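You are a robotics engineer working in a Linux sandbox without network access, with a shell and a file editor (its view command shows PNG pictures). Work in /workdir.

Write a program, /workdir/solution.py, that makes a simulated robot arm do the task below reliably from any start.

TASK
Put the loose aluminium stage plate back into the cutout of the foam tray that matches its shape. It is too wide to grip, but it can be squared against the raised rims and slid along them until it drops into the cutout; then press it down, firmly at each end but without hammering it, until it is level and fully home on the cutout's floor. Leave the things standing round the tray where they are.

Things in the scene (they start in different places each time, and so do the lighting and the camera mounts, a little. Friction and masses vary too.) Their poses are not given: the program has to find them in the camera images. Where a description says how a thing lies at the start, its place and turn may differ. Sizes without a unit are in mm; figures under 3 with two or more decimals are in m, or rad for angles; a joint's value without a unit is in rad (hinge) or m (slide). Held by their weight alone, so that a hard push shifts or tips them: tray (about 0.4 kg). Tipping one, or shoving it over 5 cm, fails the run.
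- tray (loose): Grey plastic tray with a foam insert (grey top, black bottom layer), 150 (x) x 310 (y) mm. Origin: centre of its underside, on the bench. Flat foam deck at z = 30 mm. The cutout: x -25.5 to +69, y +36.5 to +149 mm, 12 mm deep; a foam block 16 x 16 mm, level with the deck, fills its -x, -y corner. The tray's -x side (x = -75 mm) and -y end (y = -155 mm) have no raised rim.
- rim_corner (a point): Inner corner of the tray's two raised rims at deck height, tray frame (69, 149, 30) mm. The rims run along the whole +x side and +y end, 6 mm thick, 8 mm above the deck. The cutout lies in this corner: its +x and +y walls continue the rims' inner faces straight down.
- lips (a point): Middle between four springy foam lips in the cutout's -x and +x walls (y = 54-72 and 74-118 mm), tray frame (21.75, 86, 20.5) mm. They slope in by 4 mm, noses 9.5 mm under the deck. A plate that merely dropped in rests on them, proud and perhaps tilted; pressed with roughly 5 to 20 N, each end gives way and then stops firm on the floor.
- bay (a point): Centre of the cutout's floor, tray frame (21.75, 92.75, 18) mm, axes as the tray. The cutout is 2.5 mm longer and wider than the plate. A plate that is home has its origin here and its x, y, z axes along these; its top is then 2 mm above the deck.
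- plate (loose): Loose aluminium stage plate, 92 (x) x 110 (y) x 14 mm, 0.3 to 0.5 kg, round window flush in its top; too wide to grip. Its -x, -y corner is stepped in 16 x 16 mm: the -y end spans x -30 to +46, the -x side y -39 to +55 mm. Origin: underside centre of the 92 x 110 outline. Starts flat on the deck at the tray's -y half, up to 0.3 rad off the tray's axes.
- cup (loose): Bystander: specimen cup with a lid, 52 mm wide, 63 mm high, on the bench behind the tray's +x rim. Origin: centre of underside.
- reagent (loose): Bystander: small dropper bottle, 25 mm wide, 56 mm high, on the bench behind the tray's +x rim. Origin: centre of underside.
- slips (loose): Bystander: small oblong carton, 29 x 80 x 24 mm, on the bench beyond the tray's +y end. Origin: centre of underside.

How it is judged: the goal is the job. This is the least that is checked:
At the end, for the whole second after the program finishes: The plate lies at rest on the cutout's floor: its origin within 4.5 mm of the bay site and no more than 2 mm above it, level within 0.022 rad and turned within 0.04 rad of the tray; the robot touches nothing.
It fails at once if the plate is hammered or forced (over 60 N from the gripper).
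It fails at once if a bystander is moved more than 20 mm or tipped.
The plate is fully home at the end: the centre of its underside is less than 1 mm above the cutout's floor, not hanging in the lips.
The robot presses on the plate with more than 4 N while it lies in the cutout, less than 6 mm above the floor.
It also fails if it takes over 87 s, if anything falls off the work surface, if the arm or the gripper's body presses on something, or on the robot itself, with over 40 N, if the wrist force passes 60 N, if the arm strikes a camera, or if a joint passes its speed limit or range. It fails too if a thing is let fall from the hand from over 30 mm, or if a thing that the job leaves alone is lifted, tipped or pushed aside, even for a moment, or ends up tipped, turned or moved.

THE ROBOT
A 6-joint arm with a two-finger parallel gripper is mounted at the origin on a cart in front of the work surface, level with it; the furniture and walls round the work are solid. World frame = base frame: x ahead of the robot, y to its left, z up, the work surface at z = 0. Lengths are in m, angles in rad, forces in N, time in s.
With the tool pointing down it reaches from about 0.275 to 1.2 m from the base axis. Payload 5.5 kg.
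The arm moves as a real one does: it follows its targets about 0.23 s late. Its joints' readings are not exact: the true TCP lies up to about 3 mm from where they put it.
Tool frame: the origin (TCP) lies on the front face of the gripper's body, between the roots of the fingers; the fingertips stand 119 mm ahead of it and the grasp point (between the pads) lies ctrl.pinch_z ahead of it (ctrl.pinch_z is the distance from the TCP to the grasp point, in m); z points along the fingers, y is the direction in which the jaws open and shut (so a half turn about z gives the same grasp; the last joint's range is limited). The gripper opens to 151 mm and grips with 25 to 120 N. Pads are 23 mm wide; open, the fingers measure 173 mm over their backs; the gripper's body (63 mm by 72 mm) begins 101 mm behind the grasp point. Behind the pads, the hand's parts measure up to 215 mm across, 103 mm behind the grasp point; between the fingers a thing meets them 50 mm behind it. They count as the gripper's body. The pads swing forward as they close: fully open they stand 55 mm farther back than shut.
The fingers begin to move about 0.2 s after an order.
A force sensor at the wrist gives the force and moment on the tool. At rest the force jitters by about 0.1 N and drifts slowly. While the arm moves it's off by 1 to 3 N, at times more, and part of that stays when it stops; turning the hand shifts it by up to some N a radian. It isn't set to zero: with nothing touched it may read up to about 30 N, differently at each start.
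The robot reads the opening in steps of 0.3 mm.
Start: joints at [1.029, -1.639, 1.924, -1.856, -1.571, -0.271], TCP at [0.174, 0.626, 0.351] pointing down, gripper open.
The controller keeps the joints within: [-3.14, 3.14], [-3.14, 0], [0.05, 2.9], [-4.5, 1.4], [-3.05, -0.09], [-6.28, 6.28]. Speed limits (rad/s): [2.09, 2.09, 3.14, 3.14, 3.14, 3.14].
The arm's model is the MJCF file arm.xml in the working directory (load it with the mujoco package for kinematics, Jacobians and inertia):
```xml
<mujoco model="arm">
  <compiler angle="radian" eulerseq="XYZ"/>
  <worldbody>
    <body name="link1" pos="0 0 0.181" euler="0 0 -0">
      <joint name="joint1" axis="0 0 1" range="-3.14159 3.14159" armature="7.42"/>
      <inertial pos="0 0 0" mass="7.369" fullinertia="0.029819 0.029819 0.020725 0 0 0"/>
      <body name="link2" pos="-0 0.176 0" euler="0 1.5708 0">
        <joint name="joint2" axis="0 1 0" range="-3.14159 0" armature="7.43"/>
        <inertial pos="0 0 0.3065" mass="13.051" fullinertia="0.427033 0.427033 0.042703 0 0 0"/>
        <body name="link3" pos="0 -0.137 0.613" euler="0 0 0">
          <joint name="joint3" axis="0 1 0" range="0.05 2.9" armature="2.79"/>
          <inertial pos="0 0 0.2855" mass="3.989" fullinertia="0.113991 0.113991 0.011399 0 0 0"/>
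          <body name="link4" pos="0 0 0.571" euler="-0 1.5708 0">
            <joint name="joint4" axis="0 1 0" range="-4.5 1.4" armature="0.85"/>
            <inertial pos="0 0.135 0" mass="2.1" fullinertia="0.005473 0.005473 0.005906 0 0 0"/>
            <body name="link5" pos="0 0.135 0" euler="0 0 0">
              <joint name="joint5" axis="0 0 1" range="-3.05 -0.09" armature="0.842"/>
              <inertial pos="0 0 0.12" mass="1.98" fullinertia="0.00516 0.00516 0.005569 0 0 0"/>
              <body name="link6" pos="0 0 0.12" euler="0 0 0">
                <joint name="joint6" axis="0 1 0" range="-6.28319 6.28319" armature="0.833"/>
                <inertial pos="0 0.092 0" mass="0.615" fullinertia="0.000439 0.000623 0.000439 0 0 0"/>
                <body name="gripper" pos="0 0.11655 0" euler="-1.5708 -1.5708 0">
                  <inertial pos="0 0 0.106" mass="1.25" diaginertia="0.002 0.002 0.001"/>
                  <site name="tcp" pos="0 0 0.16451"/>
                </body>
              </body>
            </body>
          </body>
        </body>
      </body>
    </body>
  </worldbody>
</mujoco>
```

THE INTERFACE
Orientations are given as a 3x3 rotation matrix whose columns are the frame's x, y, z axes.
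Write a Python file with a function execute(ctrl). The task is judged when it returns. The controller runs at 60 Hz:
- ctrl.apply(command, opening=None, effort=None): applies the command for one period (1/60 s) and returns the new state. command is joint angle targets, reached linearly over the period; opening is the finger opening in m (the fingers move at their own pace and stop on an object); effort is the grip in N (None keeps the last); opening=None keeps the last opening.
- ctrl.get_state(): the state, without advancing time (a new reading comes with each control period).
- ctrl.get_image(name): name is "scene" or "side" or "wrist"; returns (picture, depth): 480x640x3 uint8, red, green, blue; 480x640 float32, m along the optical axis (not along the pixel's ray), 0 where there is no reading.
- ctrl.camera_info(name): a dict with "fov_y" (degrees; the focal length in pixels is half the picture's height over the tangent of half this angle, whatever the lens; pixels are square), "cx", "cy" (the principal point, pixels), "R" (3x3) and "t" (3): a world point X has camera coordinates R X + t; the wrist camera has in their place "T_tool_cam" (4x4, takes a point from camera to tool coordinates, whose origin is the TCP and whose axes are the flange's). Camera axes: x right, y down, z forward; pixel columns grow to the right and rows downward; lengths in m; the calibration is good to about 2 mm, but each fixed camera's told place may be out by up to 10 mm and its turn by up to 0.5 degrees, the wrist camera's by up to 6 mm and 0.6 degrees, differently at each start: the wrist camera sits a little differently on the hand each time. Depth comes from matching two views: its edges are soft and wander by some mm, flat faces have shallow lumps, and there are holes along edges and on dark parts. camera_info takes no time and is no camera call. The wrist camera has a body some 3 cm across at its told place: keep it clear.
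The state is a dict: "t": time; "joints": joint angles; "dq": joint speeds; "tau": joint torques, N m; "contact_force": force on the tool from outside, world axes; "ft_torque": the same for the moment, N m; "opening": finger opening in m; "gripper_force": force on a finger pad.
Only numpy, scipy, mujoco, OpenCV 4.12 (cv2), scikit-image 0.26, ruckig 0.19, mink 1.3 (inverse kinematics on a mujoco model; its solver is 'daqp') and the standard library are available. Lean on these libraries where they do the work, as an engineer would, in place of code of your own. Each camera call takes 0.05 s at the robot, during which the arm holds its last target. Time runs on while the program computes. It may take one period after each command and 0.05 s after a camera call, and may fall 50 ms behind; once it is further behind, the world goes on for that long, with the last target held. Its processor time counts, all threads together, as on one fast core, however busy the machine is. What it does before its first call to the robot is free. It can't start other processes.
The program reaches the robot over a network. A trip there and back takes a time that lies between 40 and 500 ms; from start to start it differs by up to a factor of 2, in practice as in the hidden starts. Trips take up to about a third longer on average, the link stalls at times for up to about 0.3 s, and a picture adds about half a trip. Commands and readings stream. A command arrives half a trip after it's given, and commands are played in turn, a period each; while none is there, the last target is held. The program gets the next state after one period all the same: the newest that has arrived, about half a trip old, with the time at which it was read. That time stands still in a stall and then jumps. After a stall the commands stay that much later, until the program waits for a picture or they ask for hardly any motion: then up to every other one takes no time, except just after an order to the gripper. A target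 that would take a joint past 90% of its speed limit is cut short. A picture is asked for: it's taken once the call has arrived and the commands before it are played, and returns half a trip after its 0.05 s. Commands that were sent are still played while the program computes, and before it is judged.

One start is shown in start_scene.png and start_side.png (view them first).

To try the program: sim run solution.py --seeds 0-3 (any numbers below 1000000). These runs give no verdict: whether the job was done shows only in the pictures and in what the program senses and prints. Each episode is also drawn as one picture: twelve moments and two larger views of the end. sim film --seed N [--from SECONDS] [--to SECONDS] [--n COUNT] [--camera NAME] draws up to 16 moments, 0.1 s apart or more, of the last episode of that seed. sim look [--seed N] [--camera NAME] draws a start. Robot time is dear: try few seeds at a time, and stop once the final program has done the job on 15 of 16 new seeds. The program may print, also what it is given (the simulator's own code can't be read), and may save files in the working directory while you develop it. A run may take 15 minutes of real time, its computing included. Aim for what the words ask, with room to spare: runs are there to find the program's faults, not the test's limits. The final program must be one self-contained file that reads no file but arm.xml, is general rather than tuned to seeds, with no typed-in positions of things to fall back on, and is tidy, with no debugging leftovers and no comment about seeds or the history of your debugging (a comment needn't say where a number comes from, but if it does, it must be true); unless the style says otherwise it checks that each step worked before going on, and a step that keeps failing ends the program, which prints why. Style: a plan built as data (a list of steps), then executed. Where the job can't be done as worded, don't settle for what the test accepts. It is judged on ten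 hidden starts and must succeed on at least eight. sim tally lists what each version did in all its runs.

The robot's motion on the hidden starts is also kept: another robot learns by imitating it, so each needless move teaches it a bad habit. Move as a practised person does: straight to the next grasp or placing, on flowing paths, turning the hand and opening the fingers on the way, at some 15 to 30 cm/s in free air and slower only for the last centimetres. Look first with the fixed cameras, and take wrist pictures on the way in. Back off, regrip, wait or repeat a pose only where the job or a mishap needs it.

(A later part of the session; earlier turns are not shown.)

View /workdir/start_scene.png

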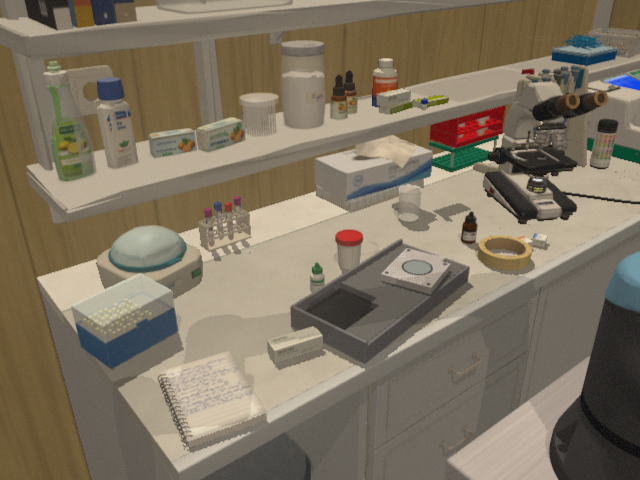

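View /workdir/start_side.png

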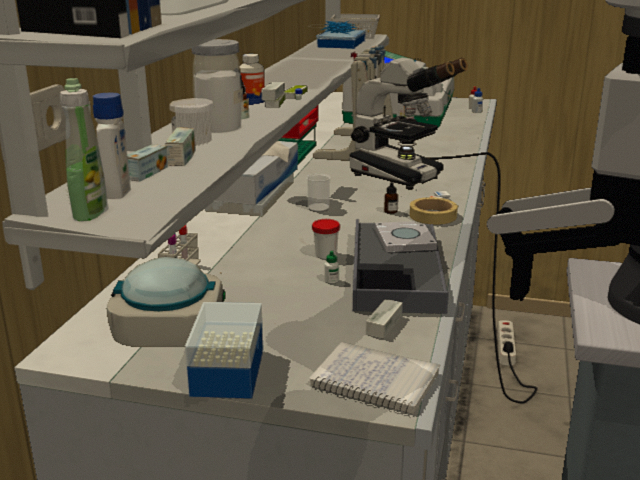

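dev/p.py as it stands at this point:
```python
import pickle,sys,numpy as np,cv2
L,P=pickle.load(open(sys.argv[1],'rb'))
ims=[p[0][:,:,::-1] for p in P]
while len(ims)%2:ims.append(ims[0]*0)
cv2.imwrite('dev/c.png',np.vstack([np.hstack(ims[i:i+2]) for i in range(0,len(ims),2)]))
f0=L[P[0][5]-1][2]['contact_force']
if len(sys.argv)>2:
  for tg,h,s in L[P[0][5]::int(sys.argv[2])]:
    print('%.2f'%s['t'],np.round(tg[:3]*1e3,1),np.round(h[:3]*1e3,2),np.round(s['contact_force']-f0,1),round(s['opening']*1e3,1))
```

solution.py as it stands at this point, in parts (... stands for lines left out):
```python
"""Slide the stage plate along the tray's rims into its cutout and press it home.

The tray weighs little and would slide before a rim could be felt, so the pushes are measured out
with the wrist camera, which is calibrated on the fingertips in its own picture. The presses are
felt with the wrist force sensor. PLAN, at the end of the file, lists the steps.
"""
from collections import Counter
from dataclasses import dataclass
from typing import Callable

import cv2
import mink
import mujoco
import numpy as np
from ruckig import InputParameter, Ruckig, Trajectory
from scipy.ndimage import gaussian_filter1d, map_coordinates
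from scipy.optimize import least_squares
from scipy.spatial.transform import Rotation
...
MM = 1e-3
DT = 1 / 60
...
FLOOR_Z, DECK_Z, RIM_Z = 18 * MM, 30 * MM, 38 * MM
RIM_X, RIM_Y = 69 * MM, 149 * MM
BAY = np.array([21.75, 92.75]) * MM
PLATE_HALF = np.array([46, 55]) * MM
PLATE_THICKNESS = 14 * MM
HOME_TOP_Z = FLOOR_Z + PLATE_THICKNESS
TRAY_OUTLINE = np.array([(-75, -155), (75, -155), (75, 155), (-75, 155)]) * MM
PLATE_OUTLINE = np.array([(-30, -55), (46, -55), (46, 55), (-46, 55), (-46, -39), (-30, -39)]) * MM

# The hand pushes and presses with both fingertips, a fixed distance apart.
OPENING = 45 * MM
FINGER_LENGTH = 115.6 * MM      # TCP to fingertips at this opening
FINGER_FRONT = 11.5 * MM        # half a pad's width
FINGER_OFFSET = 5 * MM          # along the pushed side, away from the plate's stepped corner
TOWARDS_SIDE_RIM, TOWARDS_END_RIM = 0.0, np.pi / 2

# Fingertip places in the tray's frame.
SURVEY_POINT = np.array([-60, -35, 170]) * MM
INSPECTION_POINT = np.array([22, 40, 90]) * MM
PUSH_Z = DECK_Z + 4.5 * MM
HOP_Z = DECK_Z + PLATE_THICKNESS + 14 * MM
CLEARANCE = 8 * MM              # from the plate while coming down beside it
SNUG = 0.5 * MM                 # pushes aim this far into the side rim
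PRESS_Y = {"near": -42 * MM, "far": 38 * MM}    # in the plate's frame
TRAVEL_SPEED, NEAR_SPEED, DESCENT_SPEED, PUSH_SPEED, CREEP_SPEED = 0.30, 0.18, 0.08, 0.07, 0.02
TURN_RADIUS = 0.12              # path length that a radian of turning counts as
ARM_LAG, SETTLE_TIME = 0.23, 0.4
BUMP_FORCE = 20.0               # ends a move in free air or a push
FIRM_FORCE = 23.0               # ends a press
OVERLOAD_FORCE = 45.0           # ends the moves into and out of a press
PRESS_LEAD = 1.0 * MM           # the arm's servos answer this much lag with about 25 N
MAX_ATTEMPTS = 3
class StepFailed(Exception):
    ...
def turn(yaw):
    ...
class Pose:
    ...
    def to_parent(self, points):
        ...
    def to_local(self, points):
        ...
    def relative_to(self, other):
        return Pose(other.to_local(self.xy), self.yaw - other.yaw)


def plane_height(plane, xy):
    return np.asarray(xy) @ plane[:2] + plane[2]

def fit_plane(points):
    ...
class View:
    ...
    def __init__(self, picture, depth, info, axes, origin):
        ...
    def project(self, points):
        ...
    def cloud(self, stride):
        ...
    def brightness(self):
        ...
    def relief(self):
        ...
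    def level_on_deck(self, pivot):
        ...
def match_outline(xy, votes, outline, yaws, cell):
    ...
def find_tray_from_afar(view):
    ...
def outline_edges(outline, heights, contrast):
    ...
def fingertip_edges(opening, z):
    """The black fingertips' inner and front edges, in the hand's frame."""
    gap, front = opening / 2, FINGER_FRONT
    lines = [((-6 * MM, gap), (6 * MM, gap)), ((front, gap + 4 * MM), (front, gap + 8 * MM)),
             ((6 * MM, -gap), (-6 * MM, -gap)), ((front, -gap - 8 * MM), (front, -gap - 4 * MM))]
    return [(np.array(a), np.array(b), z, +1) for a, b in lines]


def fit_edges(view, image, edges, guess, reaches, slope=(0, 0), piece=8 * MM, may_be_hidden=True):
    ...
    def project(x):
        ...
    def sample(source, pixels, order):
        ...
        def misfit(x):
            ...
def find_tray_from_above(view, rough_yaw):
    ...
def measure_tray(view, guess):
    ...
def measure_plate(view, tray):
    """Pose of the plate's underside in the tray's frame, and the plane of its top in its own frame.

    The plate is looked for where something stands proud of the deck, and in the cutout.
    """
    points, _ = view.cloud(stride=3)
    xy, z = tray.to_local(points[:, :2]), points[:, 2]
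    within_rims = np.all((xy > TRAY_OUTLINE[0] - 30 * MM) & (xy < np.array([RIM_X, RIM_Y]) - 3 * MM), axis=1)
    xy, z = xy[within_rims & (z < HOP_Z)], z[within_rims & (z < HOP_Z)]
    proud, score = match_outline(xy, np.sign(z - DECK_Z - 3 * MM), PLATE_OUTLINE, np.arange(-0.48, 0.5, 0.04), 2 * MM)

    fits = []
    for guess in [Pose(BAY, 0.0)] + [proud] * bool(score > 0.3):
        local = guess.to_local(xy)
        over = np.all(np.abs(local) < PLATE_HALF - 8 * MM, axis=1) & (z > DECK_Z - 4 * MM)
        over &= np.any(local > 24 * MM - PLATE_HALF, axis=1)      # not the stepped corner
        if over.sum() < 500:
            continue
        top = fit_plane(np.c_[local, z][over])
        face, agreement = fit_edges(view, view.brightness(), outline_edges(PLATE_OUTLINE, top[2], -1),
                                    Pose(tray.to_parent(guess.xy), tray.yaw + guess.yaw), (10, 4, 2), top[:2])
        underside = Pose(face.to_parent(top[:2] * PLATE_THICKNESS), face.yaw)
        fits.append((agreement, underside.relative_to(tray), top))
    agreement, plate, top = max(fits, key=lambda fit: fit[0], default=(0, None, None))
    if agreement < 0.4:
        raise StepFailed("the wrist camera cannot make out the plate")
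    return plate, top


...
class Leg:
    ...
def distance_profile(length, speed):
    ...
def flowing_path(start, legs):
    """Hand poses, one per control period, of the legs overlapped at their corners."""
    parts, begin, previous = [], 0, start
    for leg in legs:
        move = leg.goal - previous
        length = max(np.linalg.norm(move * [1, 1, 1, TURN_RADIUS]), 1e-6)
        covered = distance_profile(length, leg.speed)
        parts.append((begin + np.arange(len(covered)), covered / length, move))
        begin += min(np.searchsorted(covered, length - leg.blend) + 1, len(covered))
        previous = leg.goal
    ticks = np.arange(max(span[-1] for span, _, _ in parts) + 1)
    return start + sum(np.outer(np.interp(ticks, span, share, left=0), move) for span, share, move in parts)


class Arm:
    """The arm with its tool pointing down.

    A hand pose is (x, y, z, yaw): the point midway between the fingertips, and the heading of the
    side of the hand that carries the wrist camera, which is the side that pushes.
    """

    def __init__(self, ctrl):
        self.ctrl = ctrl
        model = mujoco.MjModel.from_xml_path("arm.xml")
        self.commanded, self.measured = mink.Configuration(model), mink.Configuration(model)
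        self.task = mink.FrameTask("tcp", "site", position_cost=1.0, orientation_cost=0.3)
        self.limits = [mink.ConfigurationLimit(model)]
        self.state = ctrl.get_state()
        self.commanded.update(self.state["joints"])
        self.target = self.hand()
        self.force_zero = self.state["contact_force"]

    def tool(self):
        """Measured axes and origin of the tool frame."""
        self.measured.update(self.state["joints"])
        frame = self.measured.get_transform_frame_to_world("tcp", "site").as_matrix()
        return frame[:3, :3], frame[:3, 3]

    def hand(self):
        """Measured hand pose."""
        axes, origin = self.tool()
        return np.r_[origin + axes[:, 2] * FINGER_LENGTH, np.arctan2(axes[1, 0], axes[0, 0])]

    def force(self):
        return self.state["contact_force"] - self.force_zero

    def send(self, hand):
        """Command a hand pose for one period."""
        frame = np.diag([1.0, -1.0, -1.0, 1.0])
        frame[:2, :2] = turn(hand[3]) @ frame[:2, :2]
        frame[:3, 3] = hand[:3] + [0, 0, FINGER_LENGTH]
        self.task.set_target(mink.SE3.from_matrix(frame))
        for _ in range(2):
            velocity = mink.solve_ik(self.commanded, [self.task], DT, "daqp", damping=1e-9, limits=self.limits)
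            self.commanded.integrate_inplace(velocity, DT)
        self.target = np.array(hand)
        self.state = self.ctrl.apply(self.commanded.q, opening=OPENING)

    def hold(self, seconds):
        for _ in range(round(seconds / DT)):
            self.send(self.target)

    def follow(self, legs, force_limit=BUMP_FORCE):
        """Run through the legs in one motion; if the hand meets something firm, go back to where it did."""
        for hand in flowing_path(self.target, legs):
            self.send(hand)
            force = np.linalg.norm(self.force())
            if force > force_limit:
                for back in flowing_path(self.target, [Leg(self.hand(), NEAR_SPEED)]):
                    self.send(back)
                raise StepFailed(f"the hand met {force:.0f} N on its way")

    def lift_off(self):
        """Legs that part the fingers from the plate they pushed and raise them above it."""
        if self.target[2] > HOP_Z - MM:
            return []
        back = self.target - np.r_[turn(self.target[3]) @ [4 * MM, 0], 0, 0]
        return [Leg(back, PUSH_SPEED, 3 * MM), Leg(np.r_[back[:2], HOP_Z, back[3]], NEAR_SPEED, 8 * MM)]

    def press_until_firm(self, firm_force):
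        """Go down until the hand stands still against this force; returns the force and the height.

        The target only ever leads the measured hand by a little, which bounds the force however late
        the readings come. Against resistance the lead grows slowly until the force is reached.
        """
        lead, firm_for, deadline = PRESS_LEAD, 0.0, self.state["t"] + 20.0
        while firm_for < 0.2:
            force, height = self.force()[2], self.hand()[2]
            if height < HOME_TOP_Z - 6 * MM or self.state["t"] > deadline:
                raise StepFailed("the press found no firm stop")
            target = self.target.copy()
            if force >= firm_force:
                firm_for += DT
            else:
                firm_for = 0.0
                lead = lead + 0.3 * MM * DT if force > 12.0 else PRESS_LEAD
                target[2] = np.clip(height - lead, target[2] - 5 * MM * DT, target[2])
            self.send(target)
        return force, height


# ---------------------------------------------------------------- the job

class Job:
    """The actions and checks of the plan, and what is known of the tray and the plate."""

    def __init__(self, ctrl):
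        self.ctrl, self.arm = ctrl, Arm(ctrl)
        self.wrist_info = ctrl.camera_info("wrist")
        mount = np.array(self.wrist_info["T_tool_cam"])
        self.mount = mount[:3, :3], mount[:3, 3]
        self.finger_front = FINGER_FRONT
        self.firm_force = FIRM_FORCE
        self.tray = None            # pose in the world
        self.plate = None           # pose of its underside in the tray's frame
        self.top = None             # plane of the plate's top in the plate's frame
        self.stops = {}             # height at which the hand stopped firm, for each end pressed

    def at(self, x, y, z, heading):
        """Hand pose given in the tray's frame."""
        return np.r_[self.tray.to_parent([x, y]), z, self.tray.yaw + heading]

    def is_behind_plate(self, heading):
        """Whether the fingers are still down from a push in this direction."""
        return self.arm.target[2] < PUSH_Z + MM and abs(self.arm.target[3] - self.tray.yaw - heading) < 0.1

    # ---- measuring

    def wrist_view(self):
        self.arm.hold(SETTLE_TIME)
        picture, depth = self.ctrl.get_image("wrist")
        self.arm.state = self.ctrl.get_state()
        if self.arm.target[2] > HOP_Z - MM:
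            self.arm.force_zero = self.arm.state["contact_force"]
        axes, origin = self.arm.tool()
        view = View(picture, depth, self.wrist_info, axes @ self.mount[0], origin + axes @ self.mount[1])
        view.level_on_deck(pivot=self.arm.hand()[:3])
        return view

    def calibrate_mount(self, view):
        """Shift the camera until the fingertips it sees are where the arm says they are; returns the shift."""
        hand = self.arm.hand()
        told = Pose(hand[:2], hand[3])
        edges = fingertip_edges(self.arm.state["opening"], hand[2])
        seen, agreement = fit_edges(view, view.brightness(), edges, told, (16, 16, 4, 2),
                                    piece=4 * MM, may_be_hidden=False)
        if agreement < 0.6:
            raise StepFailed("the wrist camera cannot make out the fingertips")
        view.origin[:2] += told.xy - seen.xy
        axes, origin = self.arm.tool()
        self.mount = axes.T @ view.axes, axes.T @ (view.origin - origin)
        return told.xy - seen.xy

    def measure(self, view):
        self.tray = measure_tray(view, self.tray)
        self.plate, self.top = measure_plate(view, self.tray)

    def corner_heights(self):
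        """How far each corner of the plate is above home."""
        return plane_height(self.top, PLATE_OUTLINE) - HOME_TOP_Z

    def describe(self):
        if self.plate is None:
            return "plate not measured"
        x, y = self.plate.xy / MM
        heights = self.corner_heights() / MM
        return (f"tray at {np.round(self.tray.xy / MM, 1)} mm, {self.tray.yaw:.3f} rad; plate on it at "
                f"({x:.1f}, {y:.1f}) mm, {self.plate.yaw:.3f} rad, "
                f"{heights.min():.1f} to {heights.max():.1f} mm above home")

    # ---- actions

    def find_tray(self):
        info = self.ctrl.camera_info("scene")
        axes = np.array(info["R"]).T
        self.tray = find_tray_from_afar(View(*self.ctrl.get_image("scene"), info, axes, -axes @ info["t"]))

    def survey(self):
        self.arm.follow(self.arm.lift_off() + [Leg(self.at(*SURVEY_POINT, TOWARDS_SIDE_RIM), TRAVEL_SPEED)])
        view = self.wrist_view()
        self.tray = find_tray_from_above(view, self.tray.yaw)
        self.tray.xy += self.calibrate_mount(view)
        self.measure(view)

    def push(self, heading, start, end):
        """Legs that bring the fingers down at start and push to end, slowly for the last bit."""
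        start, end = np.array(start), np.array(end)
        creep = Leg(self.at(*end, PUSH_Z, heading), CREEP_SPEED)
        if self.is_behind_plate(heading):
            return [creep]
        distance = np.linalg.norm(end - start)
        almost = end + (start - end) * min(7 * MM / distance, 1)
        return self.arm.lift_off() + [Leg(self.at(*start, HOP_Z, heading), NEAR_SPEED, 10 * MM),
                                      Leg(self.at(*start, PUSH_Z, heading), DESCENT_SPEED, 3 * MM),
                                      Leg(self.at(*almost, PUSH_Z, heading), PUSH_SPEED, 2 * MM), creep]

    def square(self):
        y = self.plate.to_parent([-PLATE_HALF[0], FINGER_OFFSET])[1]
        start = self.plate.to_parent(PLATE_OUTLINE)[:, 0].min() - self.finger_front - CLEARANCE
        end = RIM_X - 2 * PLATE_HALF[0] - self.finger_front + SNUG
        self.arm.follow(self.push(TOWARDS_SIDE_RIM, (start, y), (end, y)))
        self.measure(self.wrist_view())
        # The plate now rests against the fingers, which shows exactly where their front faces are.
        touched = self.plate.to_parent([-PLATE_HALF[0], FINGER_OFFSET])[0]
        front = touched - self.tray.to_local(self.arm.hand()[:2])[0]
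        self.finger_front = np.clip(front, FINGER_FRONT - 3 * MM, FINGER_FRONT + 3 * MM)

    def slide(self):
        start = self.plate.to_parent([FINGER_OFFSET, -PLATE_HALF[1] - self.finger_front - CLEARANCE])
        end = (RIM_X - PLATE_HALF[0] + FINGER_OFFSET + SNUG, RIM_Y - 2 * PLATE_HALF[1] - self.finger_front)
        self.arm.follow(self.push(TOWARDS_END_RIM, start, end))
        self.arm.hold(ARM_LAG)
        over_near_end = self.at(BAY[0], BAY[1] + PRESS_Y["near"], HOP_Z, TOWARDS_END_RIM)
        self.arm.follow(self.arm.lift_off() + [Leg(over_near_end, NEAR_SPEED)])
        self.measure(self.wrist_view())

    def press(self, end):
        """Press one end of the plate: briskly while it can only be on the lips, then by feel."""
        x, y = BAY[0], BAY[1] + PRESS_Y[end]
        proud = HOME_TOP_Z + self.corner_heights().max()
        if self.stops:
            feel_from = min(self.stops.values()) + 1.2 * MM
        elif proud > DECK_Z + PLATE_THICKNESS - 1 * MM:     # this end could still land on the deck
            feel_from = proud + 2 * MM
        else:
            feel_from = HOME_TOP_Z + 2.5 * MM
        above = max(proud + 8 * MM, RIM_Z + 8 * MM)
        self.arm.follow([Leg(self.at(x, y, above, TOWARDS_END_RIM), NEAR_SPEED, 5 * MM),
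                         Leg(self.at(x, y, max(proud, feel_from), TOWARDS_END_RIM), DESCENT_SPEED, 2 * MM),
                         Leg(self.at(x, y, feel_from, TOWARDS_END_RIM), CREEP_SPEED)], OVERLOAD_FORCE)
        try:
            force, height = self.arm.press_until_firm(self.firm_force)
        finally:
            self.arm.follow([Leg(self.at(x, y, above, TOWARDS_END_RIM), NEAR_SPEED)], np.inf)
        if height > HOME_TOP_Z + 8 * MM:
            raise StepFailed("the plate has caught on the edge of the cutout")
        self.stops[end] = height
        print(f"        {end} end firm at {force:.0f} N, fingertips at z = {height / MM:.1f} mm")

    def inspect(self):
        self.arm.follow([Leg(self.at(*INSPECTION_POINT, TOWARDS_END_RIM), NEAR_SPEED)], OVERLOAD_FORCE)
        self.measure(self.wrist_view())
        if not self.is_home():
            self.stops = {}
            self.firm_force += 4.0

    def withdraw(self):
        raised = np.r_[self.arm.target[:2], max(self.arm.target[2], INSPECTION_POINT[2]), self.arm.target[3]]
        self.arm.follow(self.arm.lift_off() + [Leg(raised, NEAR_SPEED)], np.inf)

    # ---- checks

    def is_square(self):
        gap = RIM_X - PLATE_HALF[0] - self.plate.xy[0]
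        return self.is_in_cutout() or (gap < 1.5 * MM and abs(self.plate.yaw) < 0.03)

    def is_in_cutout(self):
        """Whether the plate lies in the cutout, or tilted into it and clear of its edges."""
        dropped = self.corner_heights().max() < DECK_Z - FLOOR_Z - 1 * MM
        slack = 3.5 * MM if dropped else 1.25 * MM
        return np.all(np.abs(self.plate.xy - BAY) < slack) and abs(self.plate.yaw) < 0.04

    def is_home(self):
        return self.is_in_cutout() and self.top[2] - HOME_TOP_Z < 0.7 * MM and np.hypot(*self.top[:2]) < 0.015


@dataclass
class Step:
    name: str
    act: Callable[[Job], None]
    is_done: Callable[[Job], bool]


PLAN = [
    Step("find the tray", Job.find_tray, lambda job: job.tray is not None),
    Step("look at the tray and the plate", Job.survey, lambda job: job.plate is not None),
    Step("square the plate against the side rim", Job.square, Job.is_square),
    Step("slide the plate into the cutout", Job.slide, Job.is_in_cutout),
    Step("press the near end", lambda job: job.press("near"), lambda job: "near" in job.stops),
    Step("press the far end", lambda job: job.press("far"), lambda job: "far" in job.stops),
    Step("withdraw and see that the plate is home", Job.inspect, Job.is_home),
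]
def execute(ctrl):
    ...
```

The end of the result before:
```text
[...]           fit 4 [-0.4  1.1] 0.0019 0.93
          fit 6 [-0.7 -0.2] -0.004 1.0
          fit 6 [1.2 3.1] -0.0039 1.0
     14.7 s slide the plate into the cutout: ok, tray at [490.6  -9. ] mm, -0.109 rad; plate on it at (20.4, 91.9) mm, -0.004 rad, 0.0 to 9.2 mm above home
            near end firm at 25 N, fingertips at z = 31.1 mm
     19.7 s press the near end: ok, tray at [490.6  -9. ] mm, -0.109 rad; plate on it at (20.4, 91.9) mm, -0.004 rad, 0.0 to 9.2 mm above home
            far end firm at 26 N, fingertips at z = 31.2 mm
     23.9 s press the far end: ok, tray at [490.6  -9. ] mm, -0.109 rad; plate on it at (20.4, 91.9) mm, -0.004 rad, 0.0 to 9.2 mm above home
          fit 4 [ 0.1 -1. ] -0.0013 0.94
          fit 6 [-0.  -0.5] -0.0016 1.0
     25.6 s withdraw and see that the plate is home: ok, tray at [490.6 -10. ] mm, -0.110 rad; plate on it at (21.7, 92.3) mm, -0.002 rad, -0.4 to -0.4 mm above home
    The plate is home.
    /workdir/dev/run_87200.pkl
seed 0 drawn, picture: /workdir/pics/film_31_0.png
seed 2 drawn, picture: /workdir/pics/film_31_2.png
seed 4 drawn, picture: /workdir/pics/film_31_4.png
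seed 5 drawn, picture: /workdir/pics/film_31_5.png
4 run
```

```bash
cd /workdir; python dev/p.py dev/run_24992.pkl 10 | awk '$1>11.5 && $1<24'; for r in 20544 14816 87200 44192; do python dev/p.py dev/run_$r.pkl 12 | tr -d '[]' | awk '$1>15 && $1<19.5 {printf "%s/%s ", $7,$10}'; echo; done
```

View /workdir/pics/film_31_4.png

```text
11.56 [592.1 -13.5  34.5] [585.6  -45.96  34.56] [-3.  -2.4  0.9] 45.1
11.73 [594.5  -2.   34.5] [588.06 -33.94  34.56] [-2.7 -2.   1. ] 45.1
11.88 [596.8   9.4  34.5] [590.03 -24.25  34.56] [-3.5 -3.1  1.8] 45.1
12.07 [598.2  16.4  34.5] [592.83 -11.09  34.63] [-1.5 -2.5  1.2] 45.1
12.22 [598.9  19.6  34.5] [ 5.949e+02 -1.300e-01  3.449e+01] [-1.5 -2.2 -1.4] 45.1
12.40 [599.5  22.8  34.5] [596.97  10.47  34.43] [-0.9 -2.1 -1.2] 45.1
12.57 [599.6  23.2  34.5] [598.02  16.16  34.38] [-2.  -2.1 -1.7] 45.1
12.72 [599.6  23.2  34.5] [598.67  19.35  34.38] [-1.6 -1.5 -1.3] 45.1
12.88 [599.   20.3  34.7] [599.22  21.8   34.39] [-1.2 -1.8 -1.5] 45.1
13.04 [598.8  19.2  43.4] [599.46  22.7   34.43] [-1.2 -2.7 -0.9] 45.1
13.23 [598.8  19.7  56.1] [599.14  21.43  34.79] [-0.8 -0.6 -1. ] 45.1
13.40 [598.4  30.2  58. ] [598.78  19.89  39.76] [-1.4 -0.4 -1.3] 45.1
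13.56 [597.9  45.2  58. ] [598.91  19.64  49.37] [-0.7 -0.9 -0.7] 45.1
13.73 [597.8  48.3  58. ] [598.84  24.87  55.81] [-1.  -1.6 -0.4] 45.1
13.90 [597.8  48.3  58. ] [598.32  36.86  57.5 ] [-0.6 -0.1 -0.8] 45.1
14.06 [597.8  48.3  58. ] [597.94  44.8   57.87] [-0.7 -0.  -0.7] 45.1
14.72 [597.8  48.3  57.2] [597.82  48.26  57.99] [-0.6 -0.8 -0.7] 45.1
14.86 [597.9  48.5  50.2] [597.8  48.3  58. ] [-0.7 -0.8 -0.6] 45.1
15.05 [597.9  48.6  43. ] [597.84  48.3   57.33] [-0.7 -1.1 -0.5] 45.1
15.22 [597.9  48.6  39.5] [598.    48.43  53.32] [-0.6 -1.  -0.6] 45.1
15.38 [597.9  48.6  36.2] [597.95  48.53  47.24] [-0.2 -0.7 -0.5] 45.1
15.53 [597.9  48.6  34.5] [597.9   48.56  42.58] [-0.7 -1.2 -0.9] 45.1
15.69 [597.9  48.6  34.5] [597.97  48.53  38.98] [-1.8 -1.7  1.3] 45.1
15.88 [597.9  48.6  34.5] [598.02  48.46  35.81] [-1.7 -1.9  3.3] 45.1
15.98 [597.9  48.6  34.2] [598.1   48.47  35.21] [-1.8 -1.5  3.1] 45.1
16.22 [597.9  48.6  33.8] [598.17  48.47  34.82] [-1.9 -1.4  3.4] 45.1
16.38 [597.9  48.6  33.7] [598.17  48.44  34.66] [-1.8 -1.5  3.4] 45.1
16.52 [597.9  48.6  33.4] [598.16  48.47  34.34] [-1.8 -1.6  3.7] 45.1
16.72 [597.9  48.6  33.1] [598.24  48.45  34.08] [-1.6 -1.3  3.7] 45.1
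16.88 [597.9  48.6  32.9] [598.22  48.46  33.84] [-1.7 -1.3  3.9] 45.1
17.02 [597.9  48.6  32.6] [598.22  48.45  33.56] [-1.4 -1.5  3.9] 45.1
17.16 [597.9  48.6  32.4] [598.24  48.46  33.35] [-0.6 -0.7  0.2] 45.1
17.34 [597.9  48.6  31.8] [597.95  48.56  32.81] [-0.8 -0.8 -0.5] 45.1
17.55 [597.9  48.6  31.5] [597.93  48.57  32.48] [-0.6 -0.7 -0.6] 45.1
17.70 [597.9  48.6  31.1] [597.95  48.54  32.08] [-0.5 -0.6 -0.6] 45.1
17.88 [597.9  48.6  30.7] [597.92  48.58  31.68] [-0.7 -0.6 -0.6] 45.1
18.01 [597.9  48.6  30.5] [598.    48.54  31.5 ] [-3.1 -0.4  5. ] 45.1
18.20 [597.9  48.6  30.4] [598.27  48.49  31.45] [-6.  -0.3 13.2] 45.1
18.38 [597.9  48.6  30.3] [598.51  48.44  31.41] [-7.6 -0.1 17.9] 45.1
18.55 [597.9  48.6  30.3] [598.58  48.43  31.35] [-8.6 -0.1 20.7] 45.1
18.71 [597.9  48.6  30.2] [598.64  48.41  31.34] [-9.1  0.  22.4] 45.1
18.84 [597.9  48.6  30.2] [598.67  48.44  31.32] [-9.6  0.1 23.5] 45.1
19.06 [597.9  48.6  31. ] [598.71  48.4   31.27] [-10.    0.2  25. ] 45.1
19.21 [597.9  48.6  41.2] [598.77  48.36  31.31] [-10.4   0.2  25.6] 45.1
19.35 [597.9  48.6  49.3] [598.71  48.41  31.32] [-8.5  0.  21.7] 45.1
19.55 [598.1  49.4  49.6] [597.83  48.57  34.79] [-0.8 -0.6 -1.3] 45.1
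19.72 [600.7  62.4  49.6] [598.    48.56  43.49] [-1.5 -1.2 -0.6] 45.1
19.85 [606.3  90.   49.6] [598.13  48.77  47.53] [-1.1 -1.7 -0.6] 45.1
20.04 [611.6 116.3  49.6] [599.48  55.76  49.19] [-0.1 -2.1 -0.6] 45.1
20.22 [613.7 126.6  48.8] [603.75  76.12  49.55] [ 0.5 -0.3 -0.1] 45.1
20.37 [613.8 127.   42.5] [608.16  97.55  49.62] [-0.4 -1.   0.1] 45.1
20.55 [613.8 127.   39.2] [612.18 117.78  49.36] [-0.4 -0.6 -0.4] 45.1
20.72 [613.8 127.   35.9] [613.41 124.7   46.17] [-0.9 -1.1 -0.5] 45.1
20.82 [613.8 127.   32.7] [613.58 126.09  43.4 ] [-0.9 -1.1 -0.3] 45.1
21.05 [613.8 127.   32.5] [613.77 126.88  38.53] [-1.  -0.9 -1. ] 45.1
21.18 [613.8 127.   32.5] [613.76 126.95  35.77] [-0.9 -0.6 -0.6] 45.1
21.38 [613.8 127.   32.4] [613.73 127.    33.27] [-0.8 -0.8 -0.5] 45.1
21.55 [613.8 127.   31.7] [613.79 127.03  32.71] [-0.9 -0.7 -0.6] 45.1
21.72 [613.8 127.   31.6] [613.78 126.99  32.49] [-0.9 -0.6 -0.5] 45.1
21.88 [613.8 127.   31.1] [613.81 126.99  32.04] [-1.  -0.8 -0.4] 45.1
22.05 [613.8 127.   30.7] [613.78 126.99  31.7 ] [-0.7 -0.5 -0.1] 45.1
22.22 [613.8 127.   30.5] [613.86 126.93  31.53] [-6.1 -0.6 10.6] 45.1
22.34 [613.8 127.   30.5] [614.05 126.92  31.48] [-7.1 -0.9 14.7] 45.1
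22.55 [613.8 127.   30.3] [614.3  126.92  31.48] [-8.7 -1.1 19.3] 45.1
22.71 [613.8 127.   30.3] [614.36 126.93  31.43] [-9.8 -1.2 21.9] 45.1
22.86 [613.8 127.   30.3] [614.35 126.88  31.38] [-11.4  -1.1  24.8] 45.1
23.01 [613.8 127.   30.8] [614.41 126.92  31.42] [-12.3  -1.1  26.4] 45.1
23.21 [613.8 127.   40. ] [614.4  126.9   31.41] [-12.9  -1.1  27.4] 45.1
23.38 [613.8 127.   49.1] [614.32 126.93  31.52] [-5.6 -1.1 12.2] 45.1
23.54 [613.7 126.6  49.8] [613.63 126.98  34.82] [-0.9 -0.5 -1.4] 45.1
23.71 [611.7 116.3  54.4] [613.85 126.99  43.16] [-0.8 -1.3 -0.5] 45.1
23.88 [606.8  91.8  65.6] [613.82 126.7   48.14] [-0.5 -0.4 -0.1] 45.1
39.69/1.7 36.1/3.8 34.93/4. 34.61/4. 34.27/4.3 33.88/4.4 33.54/4.5 32.91/0. 32.57/0.2 32.01/0.2 31.47/4.9 31.42/11.9 31.35/16.9 31.35/19.3 31.33/21.2 31.32/22.6 31.28/23.6 31.24/25.9 31.29/26.2 32.94/-0.9 43.36/1.3 48.66/-0. 
58.01/-0. 57.98/0. 56.17/0.5 48.37/0.6 42.6/0.1 38.21/1.9 35.39/3.9 34.8/4. 34.59/4.1 34.15/4.1 33.97/4.2 33.63/4.4 33.33/4.3 32.71/-0.3 32.25/0.1 31.81/0.2 31.44/5.1 31.36/12.2 31.3/18.4 31.3/20.8 31.28/22.8 31.23/24.2 
58.04/0.8 57.84/1. 52.06/-0.2 46.19/0. 40.84/0.7 36.78/3.5 35.08/4. 34.76/4.2 34.33/4.4 34.06/4.6 33.64/4.7 33.37/4.9 32.89/0.5 32.43/0.5 32.01/0.2 31.53/0.5 31.27/6.3 31.2/15.2 31.13/20.1 31.14/23.9 31.08/24.9 31.1/26.3 
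40.11/0.2 38.39/2.8 35.95/3.5 35.03/5. 34.92/5.7 34.65/6.1 34.36/6.8 34.11/6.7 33.92/6.6 33.67/7.6 33.25/3.5 32.71/0.2 32.29/0.1 31.89/0.5 31.35/0.6 31.2/7.9 31.08/20.3 31.07/23.9 31.08/26.8 31.01/28.3 31.93/-0.7 40.87/0.2
```

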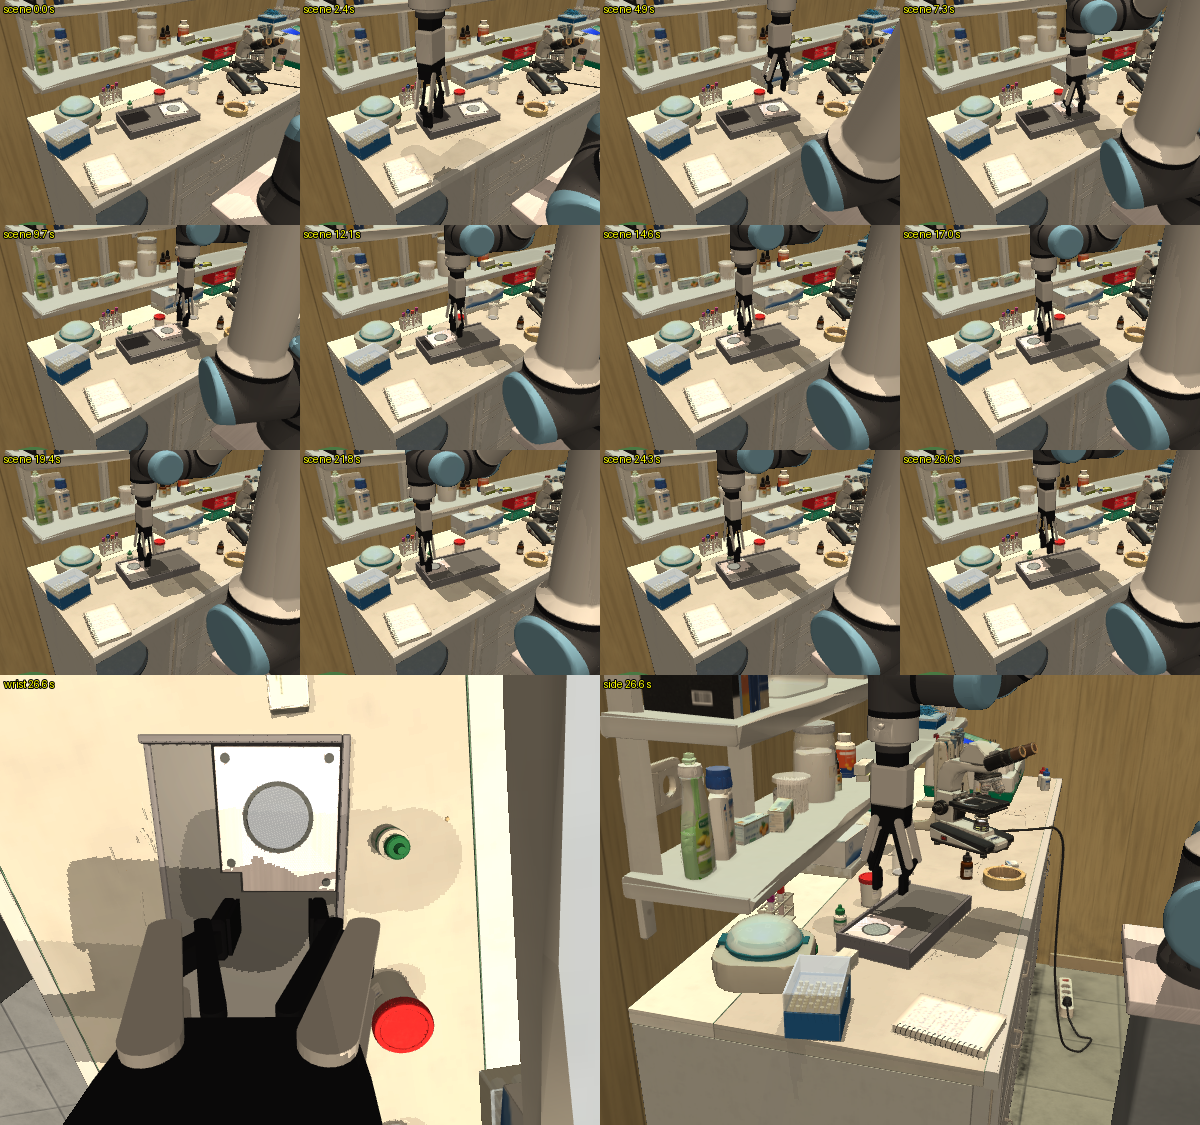

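```bash
cd /workdir; python - <<'E'
s=open('solution.py').read()
def rep(a,b):
    global s
    assert s.count(a)==1,a
    s=s.replace(a,b)
def between(a,b,new):
    global s
    i=s.index(a);j=s.index(b,i);s=s[:i]+new+s[j:]
rep("from collections import Counter","from collections import Counter, deque")
rep("115.6 * MM ","115.1 * MM ")
rep('''        return Pose(other.to_local(self.xy), self.yaw - other.yaw)
''','''        return Pose(other.to_local(self.xy), self.yaw - other.yaw)

    def carry(self, child):
        """A pose given in this frame, in the parent frame."""
        return Pose(self.to_parent(child.xy), self.yaw + child.yaw)
''')
rep("Pose(tray.to_parent(guess.xy), tray.yaw + guess.yaw)","tray.carry(guess)")
rep("Pose(face.to_parent(top[:2] * PLATE_THICKNESS), face.yaw)","face.carry(Pose(top[:2] * PLATE_THICKNESS, 0.0))")
rep("    gap, front = opening / 2, FINGER_FRONT\n","    gap, front = opening / 2, FINGER_FRONT - 0.3 * MM      # the tips' corners are rounded\n")
rep('''Shift the camera until the fingertips it sees are where the arm says they are; returns the shift.''','''Move the camera, and the tray with it, until it sees the fingertips where the arm says they are.''')
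rep('''        view.origin[:2] += told.xy - seen.xy
''','''        view.origin[:2] = told.to_parent(seen.to_local(view.origin[:2]))
        view.axes[:2] = turn(told.yaw - seen.yaw) @ view.axes[:2]
        self.tray = told.carry(self.tray.relative_to(seen))
''')
rep("        return told.xy - seen.xy\n","")
rep("self.tray.xy += self.calibrate_mount(view)","self.calibrate_mount(view)")
between("    def lift_off","# ---------------------------------------------------------------- the job",'''    def rise(self, z):
        """The leg that takes the hand straight up to this height, if it is lower."""
        x, y, now, yaw = self.target
        return [Leg(np.array([x, y, z, yaw]), NEAR_SPEED, 6 * MM)] if now < z - MM else []

    def lift_off(self):
        """Legs that part the fingers from the plate they pushed and raise them above it."""
        if self.target[2] > HOP_Z - MM:
            return []
        back = self.target - np.r_[turn(self.target[3]) @ [4 * MM, 0], 0, 0]
        return [Leg(back, PUSH_SPEED, 3 * MM), Leg(np.r_[back[:2], HOP_Z, back[3]], NEAR_SPEED, 8 * MM)]

    def press_until_firm(self, firm_force):
        """Go down until the hand stands against this force; returns the force and the height.

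        The target only ever leads the measured hand by a little, which bounds the force however late
        the readings come. The lead grows slowly while something holds the hand up.
        """
        lead, firm_for, deadline = PRESS_LEAD, 0.0, self.state["t"] + 20.0
        heights = deque(maxlen=15)
        while firm_for < 0.2:
            force = self.force()[2]
            heights.append(self.hand()[2])
            if heights[-1] < HOME_TOP_Z - 6 * MM or self.state["t"] > deadline:
                raise StepFailed("the press found no firm stop")
            target = self.target.copy()
            if force >= firm_force:
                firm_for += DT
            else:
                firm_for = 0.0
                if force < 10.0:
                    lead = PRESS_LEAD
                elif heights[0] - heights[-1] < 0.25 * MM:
                    lead = min(lead + 0.3 * MM * DT, 2 * PRESS_LEAD)
                target[2] = np.clip(heights[-1] - lead, target[2] - 5 * MM * DT, target[2])
            self.send(target)
        return force, heights[-1]


''')
rep('''        self.stops = {}             # height at which the hand stopped firm, for each end pressed
''','''        self.slides = 0
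        self.caught = False         # a press has found the plate on the cutout's edge
        self.stops = {}             # height at which the hand stopped firm, for each end pressed
        self.seen_home = False
''')
between("    def slide","    # ---- checks",'''    def slide(self):
        start = self.plate.to_parent([FINGER_OFFSET, -PLATE_HALF[1] - self.finger_front - CLEARANCE])
        end = (RIM_X - PLATE_HALF[0] + FINGER_OFFSET + SNUG,
               RIM_Y - 2 * PLATE_HALF[1] - self.finger_front + self.slides * MM)    # a repeat goes further
        self.slides, self.caught, self.stops = self.slides + 1, False, {}
        self.arm.follow(self.push(TOWARDS_END_RIM, start, end))
        self.arm.hold(ARM_LAG)
        over_near_end = self.at(BAY[0], BAY[1] + PRESS_Y["near"], HOP_Z, TOWARDS_END_RIM)
        self.arm.follow(self.arm.lift_off() + [Leg(over_near_end, NEAR_SPEED)])
        self.measure(self.wrist_view())

    def press(self, end):
        """Press one end of the plate: briskly while only the lips can hold it, then by feel."""
        def spot(z):
            return self.at(BAY[0], BAY[1] + PRESS_Y[end], z, TOWARDS_END_RIM)

        proud = HOME_TOP_Z + self.corner_heights().max()
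        if self.stops:
            feel_from = min(self.stops.values()) + 1.0 * MM
        else:
            feel_from = HOME_TOP_Z + 2.3 * MM if self.has_dropped() else proud + 2.3 * MM
        above = max(proud, RIM_Z) + 9 * MM
        try:
            self.arm.follow(self.arm.rise(above) + [Leg(spot(above), NEAR_SPEED, 5 * MM),
                                                    Leg(spot(max(proud, feel_from)), DESCENT_SPEED, 2 * MM),
                                                    Leg(spot(feel_from), CREEP_SPEED)], OVERLOAD_FORCE)
            force, height = self.arm.press_until_firm(self.firm_force)
            self.caught = height > HOME_TOP_Z + 8 * MM
            if self.caught:
                raise StepFailed("the plate has caught on the edge of the cutout")
        except StepFailed:
            self.withdraw()
            raise
        self.stops[end] = height
        print(f"        {end} end firm at {force:.0f} N, fingertips at z = {height / MM:.1f} mm")

    def inspect(self):
        away = Leg(self.at(*INSPECTION_POINT, TOWARDS_END_RIM), NEAR_SPEED)
        self.arm.follow(self.arm.rise(RIM_Z + 9 * MM) + [away], OVERLOAD_FORCE)
        self.measure(self.wrist_view())
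        self.seen_home = self.is_home()
        if not self.seen_home:
            self.stops = {}
            self.firm_force += 3.0

    def withdraw(self):
        if legs := self.arm.rise(INSPECTION_POINT[2]):
            self.arm.follow(legs, np.inf)

''')
between("    def is_in_cutout","    def is_home",'''    def has_dropped(self):
        """Whether all of the plate's underside is below the deck."""
        return self.corner_heights().max() < DECK_Z - FLOOR_Z - 1 * MM

    def is_in_cutout(self):
        """Whether the plate lies in the cutout, or tilted into it and clear of its edges."""
        offset = np.abs(self.plate.xy - BAY)
        if self.has_dropped():
            return np.all(offset < 3.5 * MM) and abs(self.plate.yaw) < 0.04
        return not self.caught and np.all(offset < [2 * MM, 1.25 * MM]) and abs(self.plate.yaw) < 0.03

''')
rep("Job.inspect, Job.is_home","Job.inspect, lambda job: job.seen_home")
rep('''        return (f"tray at {np.round(self.tray.xy / MM, 1)} mm, {self.tray.yaw:.3f} rad; plate on it at "
''','''        tray_x, tray_y = self.tray.xy / MM
        return (f"tray at ({tray_x:.1f}, {tray_y:.1f}) mm, {self.tray.yaw:.3f} rad; plate last seen on it at "
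''')
rep('return "plate not measured"','return "plate not yet measured"')
open('solution.py','w').write(s)
E
cat solution.py dev/tail.py > trial.py; sim run trial.py --seeds 6-11 | grep -v 'press the\|find the tray'
```

```text
seed 6: ran (25.49 s, 0.45 s of it while the program computed)
  peaks (forces smoothed over 0.04 s; joint_speed as a share of its limit): {'wrist_N': 27.85, 'joint_speed': 0.44}
  printed:
          fit 4 [-0.3 -0.9] -0.0005 1.0
          fit 4 [1.5 2.4] -0.0088 0.83
          fit 6 [0.7 0. ] 0.0197 1.0
      4.0 s look at the tray and the plate: ok, tray at (471.8, -17.4) mm, -0.068 rad; plate last seen on it at (-0.1, -56.2) mm, -0.100 rad, 12.1 to 12.3 mm above home
          fit 4 [0.5 2.8] 0.0102 0.89
          fit 6 [1.4 0.1] -0.0031 1.0
          front 11.99 roll 0.0070
      7.0 s square the plate against the side rim: ok, tray at (472.6, -14.7) mm, -0.058 rad; plate last seen on it at (22.7, -52.5) mm, -0.003 rad, 12.1 to 12.4 mm above home
          fit 4 [ 0.4 -0. ] -0.0037 0.93
          fit 6 [-0.7  1. ] 0.0048 0.88
          fit 6 [0.8 3.1] 0.0046 0.88
     14.1 s slide the plate into the cutout: ok, tray at (472.9, -14.7) mm, -0.062 rad; plate last seen on it at (20.5, 93.0) mm, 0.005 rad, 0.1 to 9.5 mm above home
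            near end firm at 25 N, fingertips at z = 31.5 mm
            far end firm at 26 N, fingertips at z = 31.6 mm
          fit 4 [ 0.9 -0.6] 0.004 0.94
          fit 6 [-0.3  0.3] -0.0014 1.0
     24.1 s withdraw and see that the plate is home: ok, tray at (473.7, -15.4) mm, -0.058 rad; plate last seen on it at (21.4, 93.0) mm, -0.001 rad, -0.6 to -0.4 mm above home
    The plate is home.
    /workdir/dev/run_42912.pkl
seed 7: ran (26.04 s, 0.74 s of it while the program computed)
  peaks (forces smoothed over 0.04 s; joint_speed as a share of its limit): {'wrist_N': 26.7, 'joint_speed': 0.44}
  printed:
          fit 4 [-0.4  1.9] 0.0061 1.0
          fit 4 [-0.8 -3. ] 0.0044 0.78
          fit 6 [-0.4 -0.8] 0.0318 1.0
      3.8 s look at the tray and the plate: ok, tray at (554.2, 31.8) mm, -0.142 rad; plate last seen on it at (-14.0, -45.3) mm, 0.192 rad, 12.0 to 12.3 mm above home
          fit 4 [0.4 1.7] 0.003 0.91
          fit 6 [1.  0.3] 0.0007 1.0
          front 11.70 roll 0.0037
      7.2 s square the plate against the side rim: ok, tray at (554.8, 33.4) mm, -0.139 rad; plate last seen on it at (22.9, -55.3) mm, 0.001 rad, 12.1 to 12.1 mm above home
          fit 4 [ 0.5 -0.2] 0.0035 0.94
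          fit 6 [-0.5  0.9] -0.0036 0.94
          fit 6 [0.2 2.3] -0.0039 0.88
     14.2 s slide the plate into the cutout: ok, tray at (555.3, 33.1) mm, -0.135 rad; plate last seen on it at (20.4, 93.0) mm, -0.004 rad, -0.1 to 9.8 mm above home
            near end firm at 24 N, fingertips at z = 31.8 mm
            far end firm at 25 N, fingertips at z = 31.9 mm
          fit 4 [ 0.4 -1. ] -0.0019 0.83
          fit 6 [-0.3  0.8] -0.001 1.0
     24.5 s withdraw and see that the plate is home: ok, tray at (555.6, 32.1) mm, -0.137 rad; plate last seen on it at (21.4, 93.6) mm, -0.001 rad, -0.5 to -0.4 mm above home
    The plate is home.
    /workdir/dev/run_94656.pkl
seed 8: ran (24.95 s, 0.54 s of it while the program computed)
  peaks (forces smoothed over 0.04 s; joint_speed as a share of its limit): {'wrist_N': 28.41, 'joint_speed': 0.44}
  printed:
          fit 4 [-1.4  2.2] -0.0053 1.0
          fit 4 [ 1.2 -0.3] 0.0293 0.89
          fit 6 [2.1 0.7] -0.029 1.0
      3.9 s look at the tray and the plate: ok, tray at (508.8, -21.7) mm, -0.165 rad; plate last seen on it at (-11.9, -67.1) mm, -0.029 rad, 12.1 to 12.3 mm above home
          fit 4 [0.5 2.2] 0.0083 0.83
          fit 6 [ 1.5 -0.4] -0.0005 1.0
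          front 12.05 roll 0.0078
      7.1 s square the plate against the side rim: ok, tray at (509.6, -19.6) mm, -0.157 rad; plate last seen on it at (22.8, -66.6) mm, -0.001 rad, 12.0 to 12.3 mm above home
          fit 4 [0.5 0.3] 0.0022 0.93
          fit 6 [-0.6  0.3] -0.0034 1.0
          fit 6 [0.8 1.9] -0.0031 1.0
     14.2 s slide the plate into the cutout: ok, tray at (510.1, -19.4) mm, -0.155 rad; plate last seen on it at (20.6, 92.4) mm, -0.003 rad, -0.0 to 7.8 mm above home
            near end firm at 25 N, fingertips at z = 31.7 mm
            far end firm at 27 N, fingertips at z = 31.7 mm
          fit 4 [ 0.6 -1.1] 0.0009 0.72
          fit 6 [-0.4  0.2] -0.0022 1.0
     23.4 s withdraw and see that the plate is home: ok, tray at (510.5, -20.6) mm, -0.154 rad; plate last seen on it at (21.4, 92.9) mm, -0.002 rad, -0.5 to -0.2 mm above home
    The plate is home.
    /workdir/dev/run_63008.pkl
seed 9: ran (25.86 s, 0.59 s of it while the program computed)
  peaks (forces smoothed over 0.04 s; joint_speed as a share of its limit): {'wrist_N': 32.86, 'joint_speed': 0.43}
  printed:
          fit 4 [ 0.6 -2.3] 0.0008 1.0
          fit 4 [-0.5  0. ] -0.0047 0.86
          fit 6 [ 1.4 -0.4] -0.0286 1.0
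      4.2 s look at the tray and the plate: ok, tray at (447.6, -50.6) mm, 0.135 rad; plate last seen on it at (-5.6, -43.1) mm, 0.251 rad, 12.0 to 12.3 mm above home
          fit 4 [0.7 2. ] 0.0049 0.89
          fit 6 [2.1 1.3] -0.0018 1.0
          front 12.17 roll 0.0031
      7.5 s square the plate against the side rim: ok, tray at (448.1, -48.5) mm, 0.139 rad; plate last seen on it at (23.0, -56.5) mm, -0.002 rad, 12.1 to 12.4 mm above home
          fit 4 [-0.3 -0.3] -0.0016 0.78
          fit 6 [-0.7  1. ] -0.0001 1.0
          fit 6 [0.7 2.2] -0.0001 1.0
     14.6 s slide the plate into the cutout: ok, tray at (447.8, -48.8) mm, 0.138 rad; plate last seen on it at (20.3, 93.1) mm, -0.000 rad, 0.1 to 10.4 mm above home
            near end firm at 26 N, fingertips at z = 31.4 mm
            far end firm at 28 N, fingertips at z = 31.4 mm
          fit 4 [ 0.5 -0.8] 0.0016 0.89
          fit 6 [-0.1  0.3] -0.0016 1.0
     24.4 s withdraw and see that the plate is home: ok, tray at (448.4, -49.5) mm, 0.139 rad; plate last seen on it at (21.7, 93.1) mm, -0.002 rad, -0.6 to -0.3 mm above home
    The plate is home.
    /workdir/dev/run_60160.pkl
seed 10: ran (26.02 s, 0.47 s of it while the program computed)
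  peaks (forces smoothed over 0.04 s; joint_speed as a share of its limit): {'wrist_N': 29.06, 'joint_speed': 0.43}
  printed:
          fit 4 [-3.1  4.5] 0.0076 1.0
          fit 4 [ 1.  -1.9] 0.0224 0.81
          fit 6 [ 1.6 -0.1] 0.0057 1.0
      4.2 s look at the tray and the plate: ok, tray at (524.7, -81.3) mm, -0.185 rad; plate last seen on it at (-9.5, -78.1) mm, 0.206 rad, 11.8 to 12.3 mm above home
          fit 4 [0.4 1.5] -0.0007 0.93
          fit 6 [1.6 0.3] 0.003 1.0
          front 11.66 roll 0.0022
      7.5 s square the plate against the side rim: ok, tray at (525.4, -79.9) mm, -0.186 rad; plate last seen on it at (22.8, -88.8) mm, 0.003 rad, 12.0 to 12.2 mm above home
          fit 4 [-0.2  0.2] 0.0068 0.9
          fit 6 [-0.7  0.3] -0.0061 0.96
          fit 6 [1.7 3.6] -0.0051 0.96
     15.0 s slide the plate into the cutout: ok, tray at (525.2, -79.7) mm, -0.179 rad; plate last seen on it at (20.1, 92.4) mm, -0.006 rad, -0.3 to 10.5 mm above home
            near end firm at 25 N, fingertips at z = 31.7 mm
            far end firm at 26 N, fingertips at z = 31.7 mm
          fit 4 [ 0.1 -1. ] -0.0005 0.72
          fit 6 [-0.2  0.4] -0.0016 1.0
     24.5 s withdraw and see that the plate is home: ok, tray at (525.2, -80.7) mm, -0.180 rad; plate last seen on it at (21.5, 93.2) mm, -0.002 rad, -0.7 to -0.2 mm above home
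    The plate is home.
    /workdir/dev/run_43680.pkl
seed 11: ran (25.57 s, 0.66 s of it while the program computed)
  peaks (forces smoothed over 0.04 s; joint_speed as a share of its limit): {'wrist_N': 28.27, 'joint_speed': 0.45}
  printed:
          fit 4 [-4.4 -2.1] 0.0029 1.0
          fit 4 [ 0.6 -1.1] 0.001 0.86
          fit 6 [1.9 2. ] -0.0216 1.0
      4.2 s look at the tray and the plate: ok, tray at (538.5, -3.1) mm, -0.242 rad; plate last seen on it at (-16.9, -42.7) mm, -0.222 rad, 12.0 to 12.1 mm above home
          fit 4 [0.3 1.3] 0.0018 0.89
          fit 6 [1.4 0.7] -0.0031 1.0
          front 11.56 roll -0.0014
      7.6 s square the plate against the side rim: ok, tray at (539.2, -1.9) mm, -0.240 rad; plate last seen on it at (22.9, -33.7) mm, -0.003 rad, 12.0 to 12.2 mm above home
          fit 4 [ 0.7 -0.2] 0.0016 0.9
          fit 6 [-0.6  1. ] -0.0028 1.0
          fit 6 [1.6 1.8] -0.0427 1.0
     14.4 s slide the plate into the cutout: ok, tray at (539.8, -2.2) mm, -0.239 rad; plate last seen on it at (20.6, 93.1) mm, -0.003 rad, -0.1 to 8.2 mm above home
            near end firm at 25 N, fingertips at z = 31.7 mm
            far end firm at 26 N, fingertips at z = 31.8 mm
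          fit 4 [ 0.7 -0.9] 0.0021 0.79
          fit 6 [-0.2  0.6] -0.0057 1.0
     24.1 s withdraw and see that the plate is home: ok, tray at (540.3, -3.2) mm, -0.236 rad; plate last seen on it at (21.6, 93.4) mm, -0.006 rad, -0.4 to -0.4 mm above home
    The plate is home.
    /workdir/dev/run_68448.pkl
seed 6 drawn, picture: /workdir/pics/film_37_6.png
seed 7 drawn, picture: /workdir/pics/film_37_7.png
seed 8 drawn, picture: /workdir/pics/film_37_8.png
seed 9 drawn, picture: /workdir/pics/film_37_9.png
seed 10 drawn, picture: /workdir/pics/film_37_10.png
seed 11 drawn, picture: /workdir/pics/film_37_11.png
6 run
```

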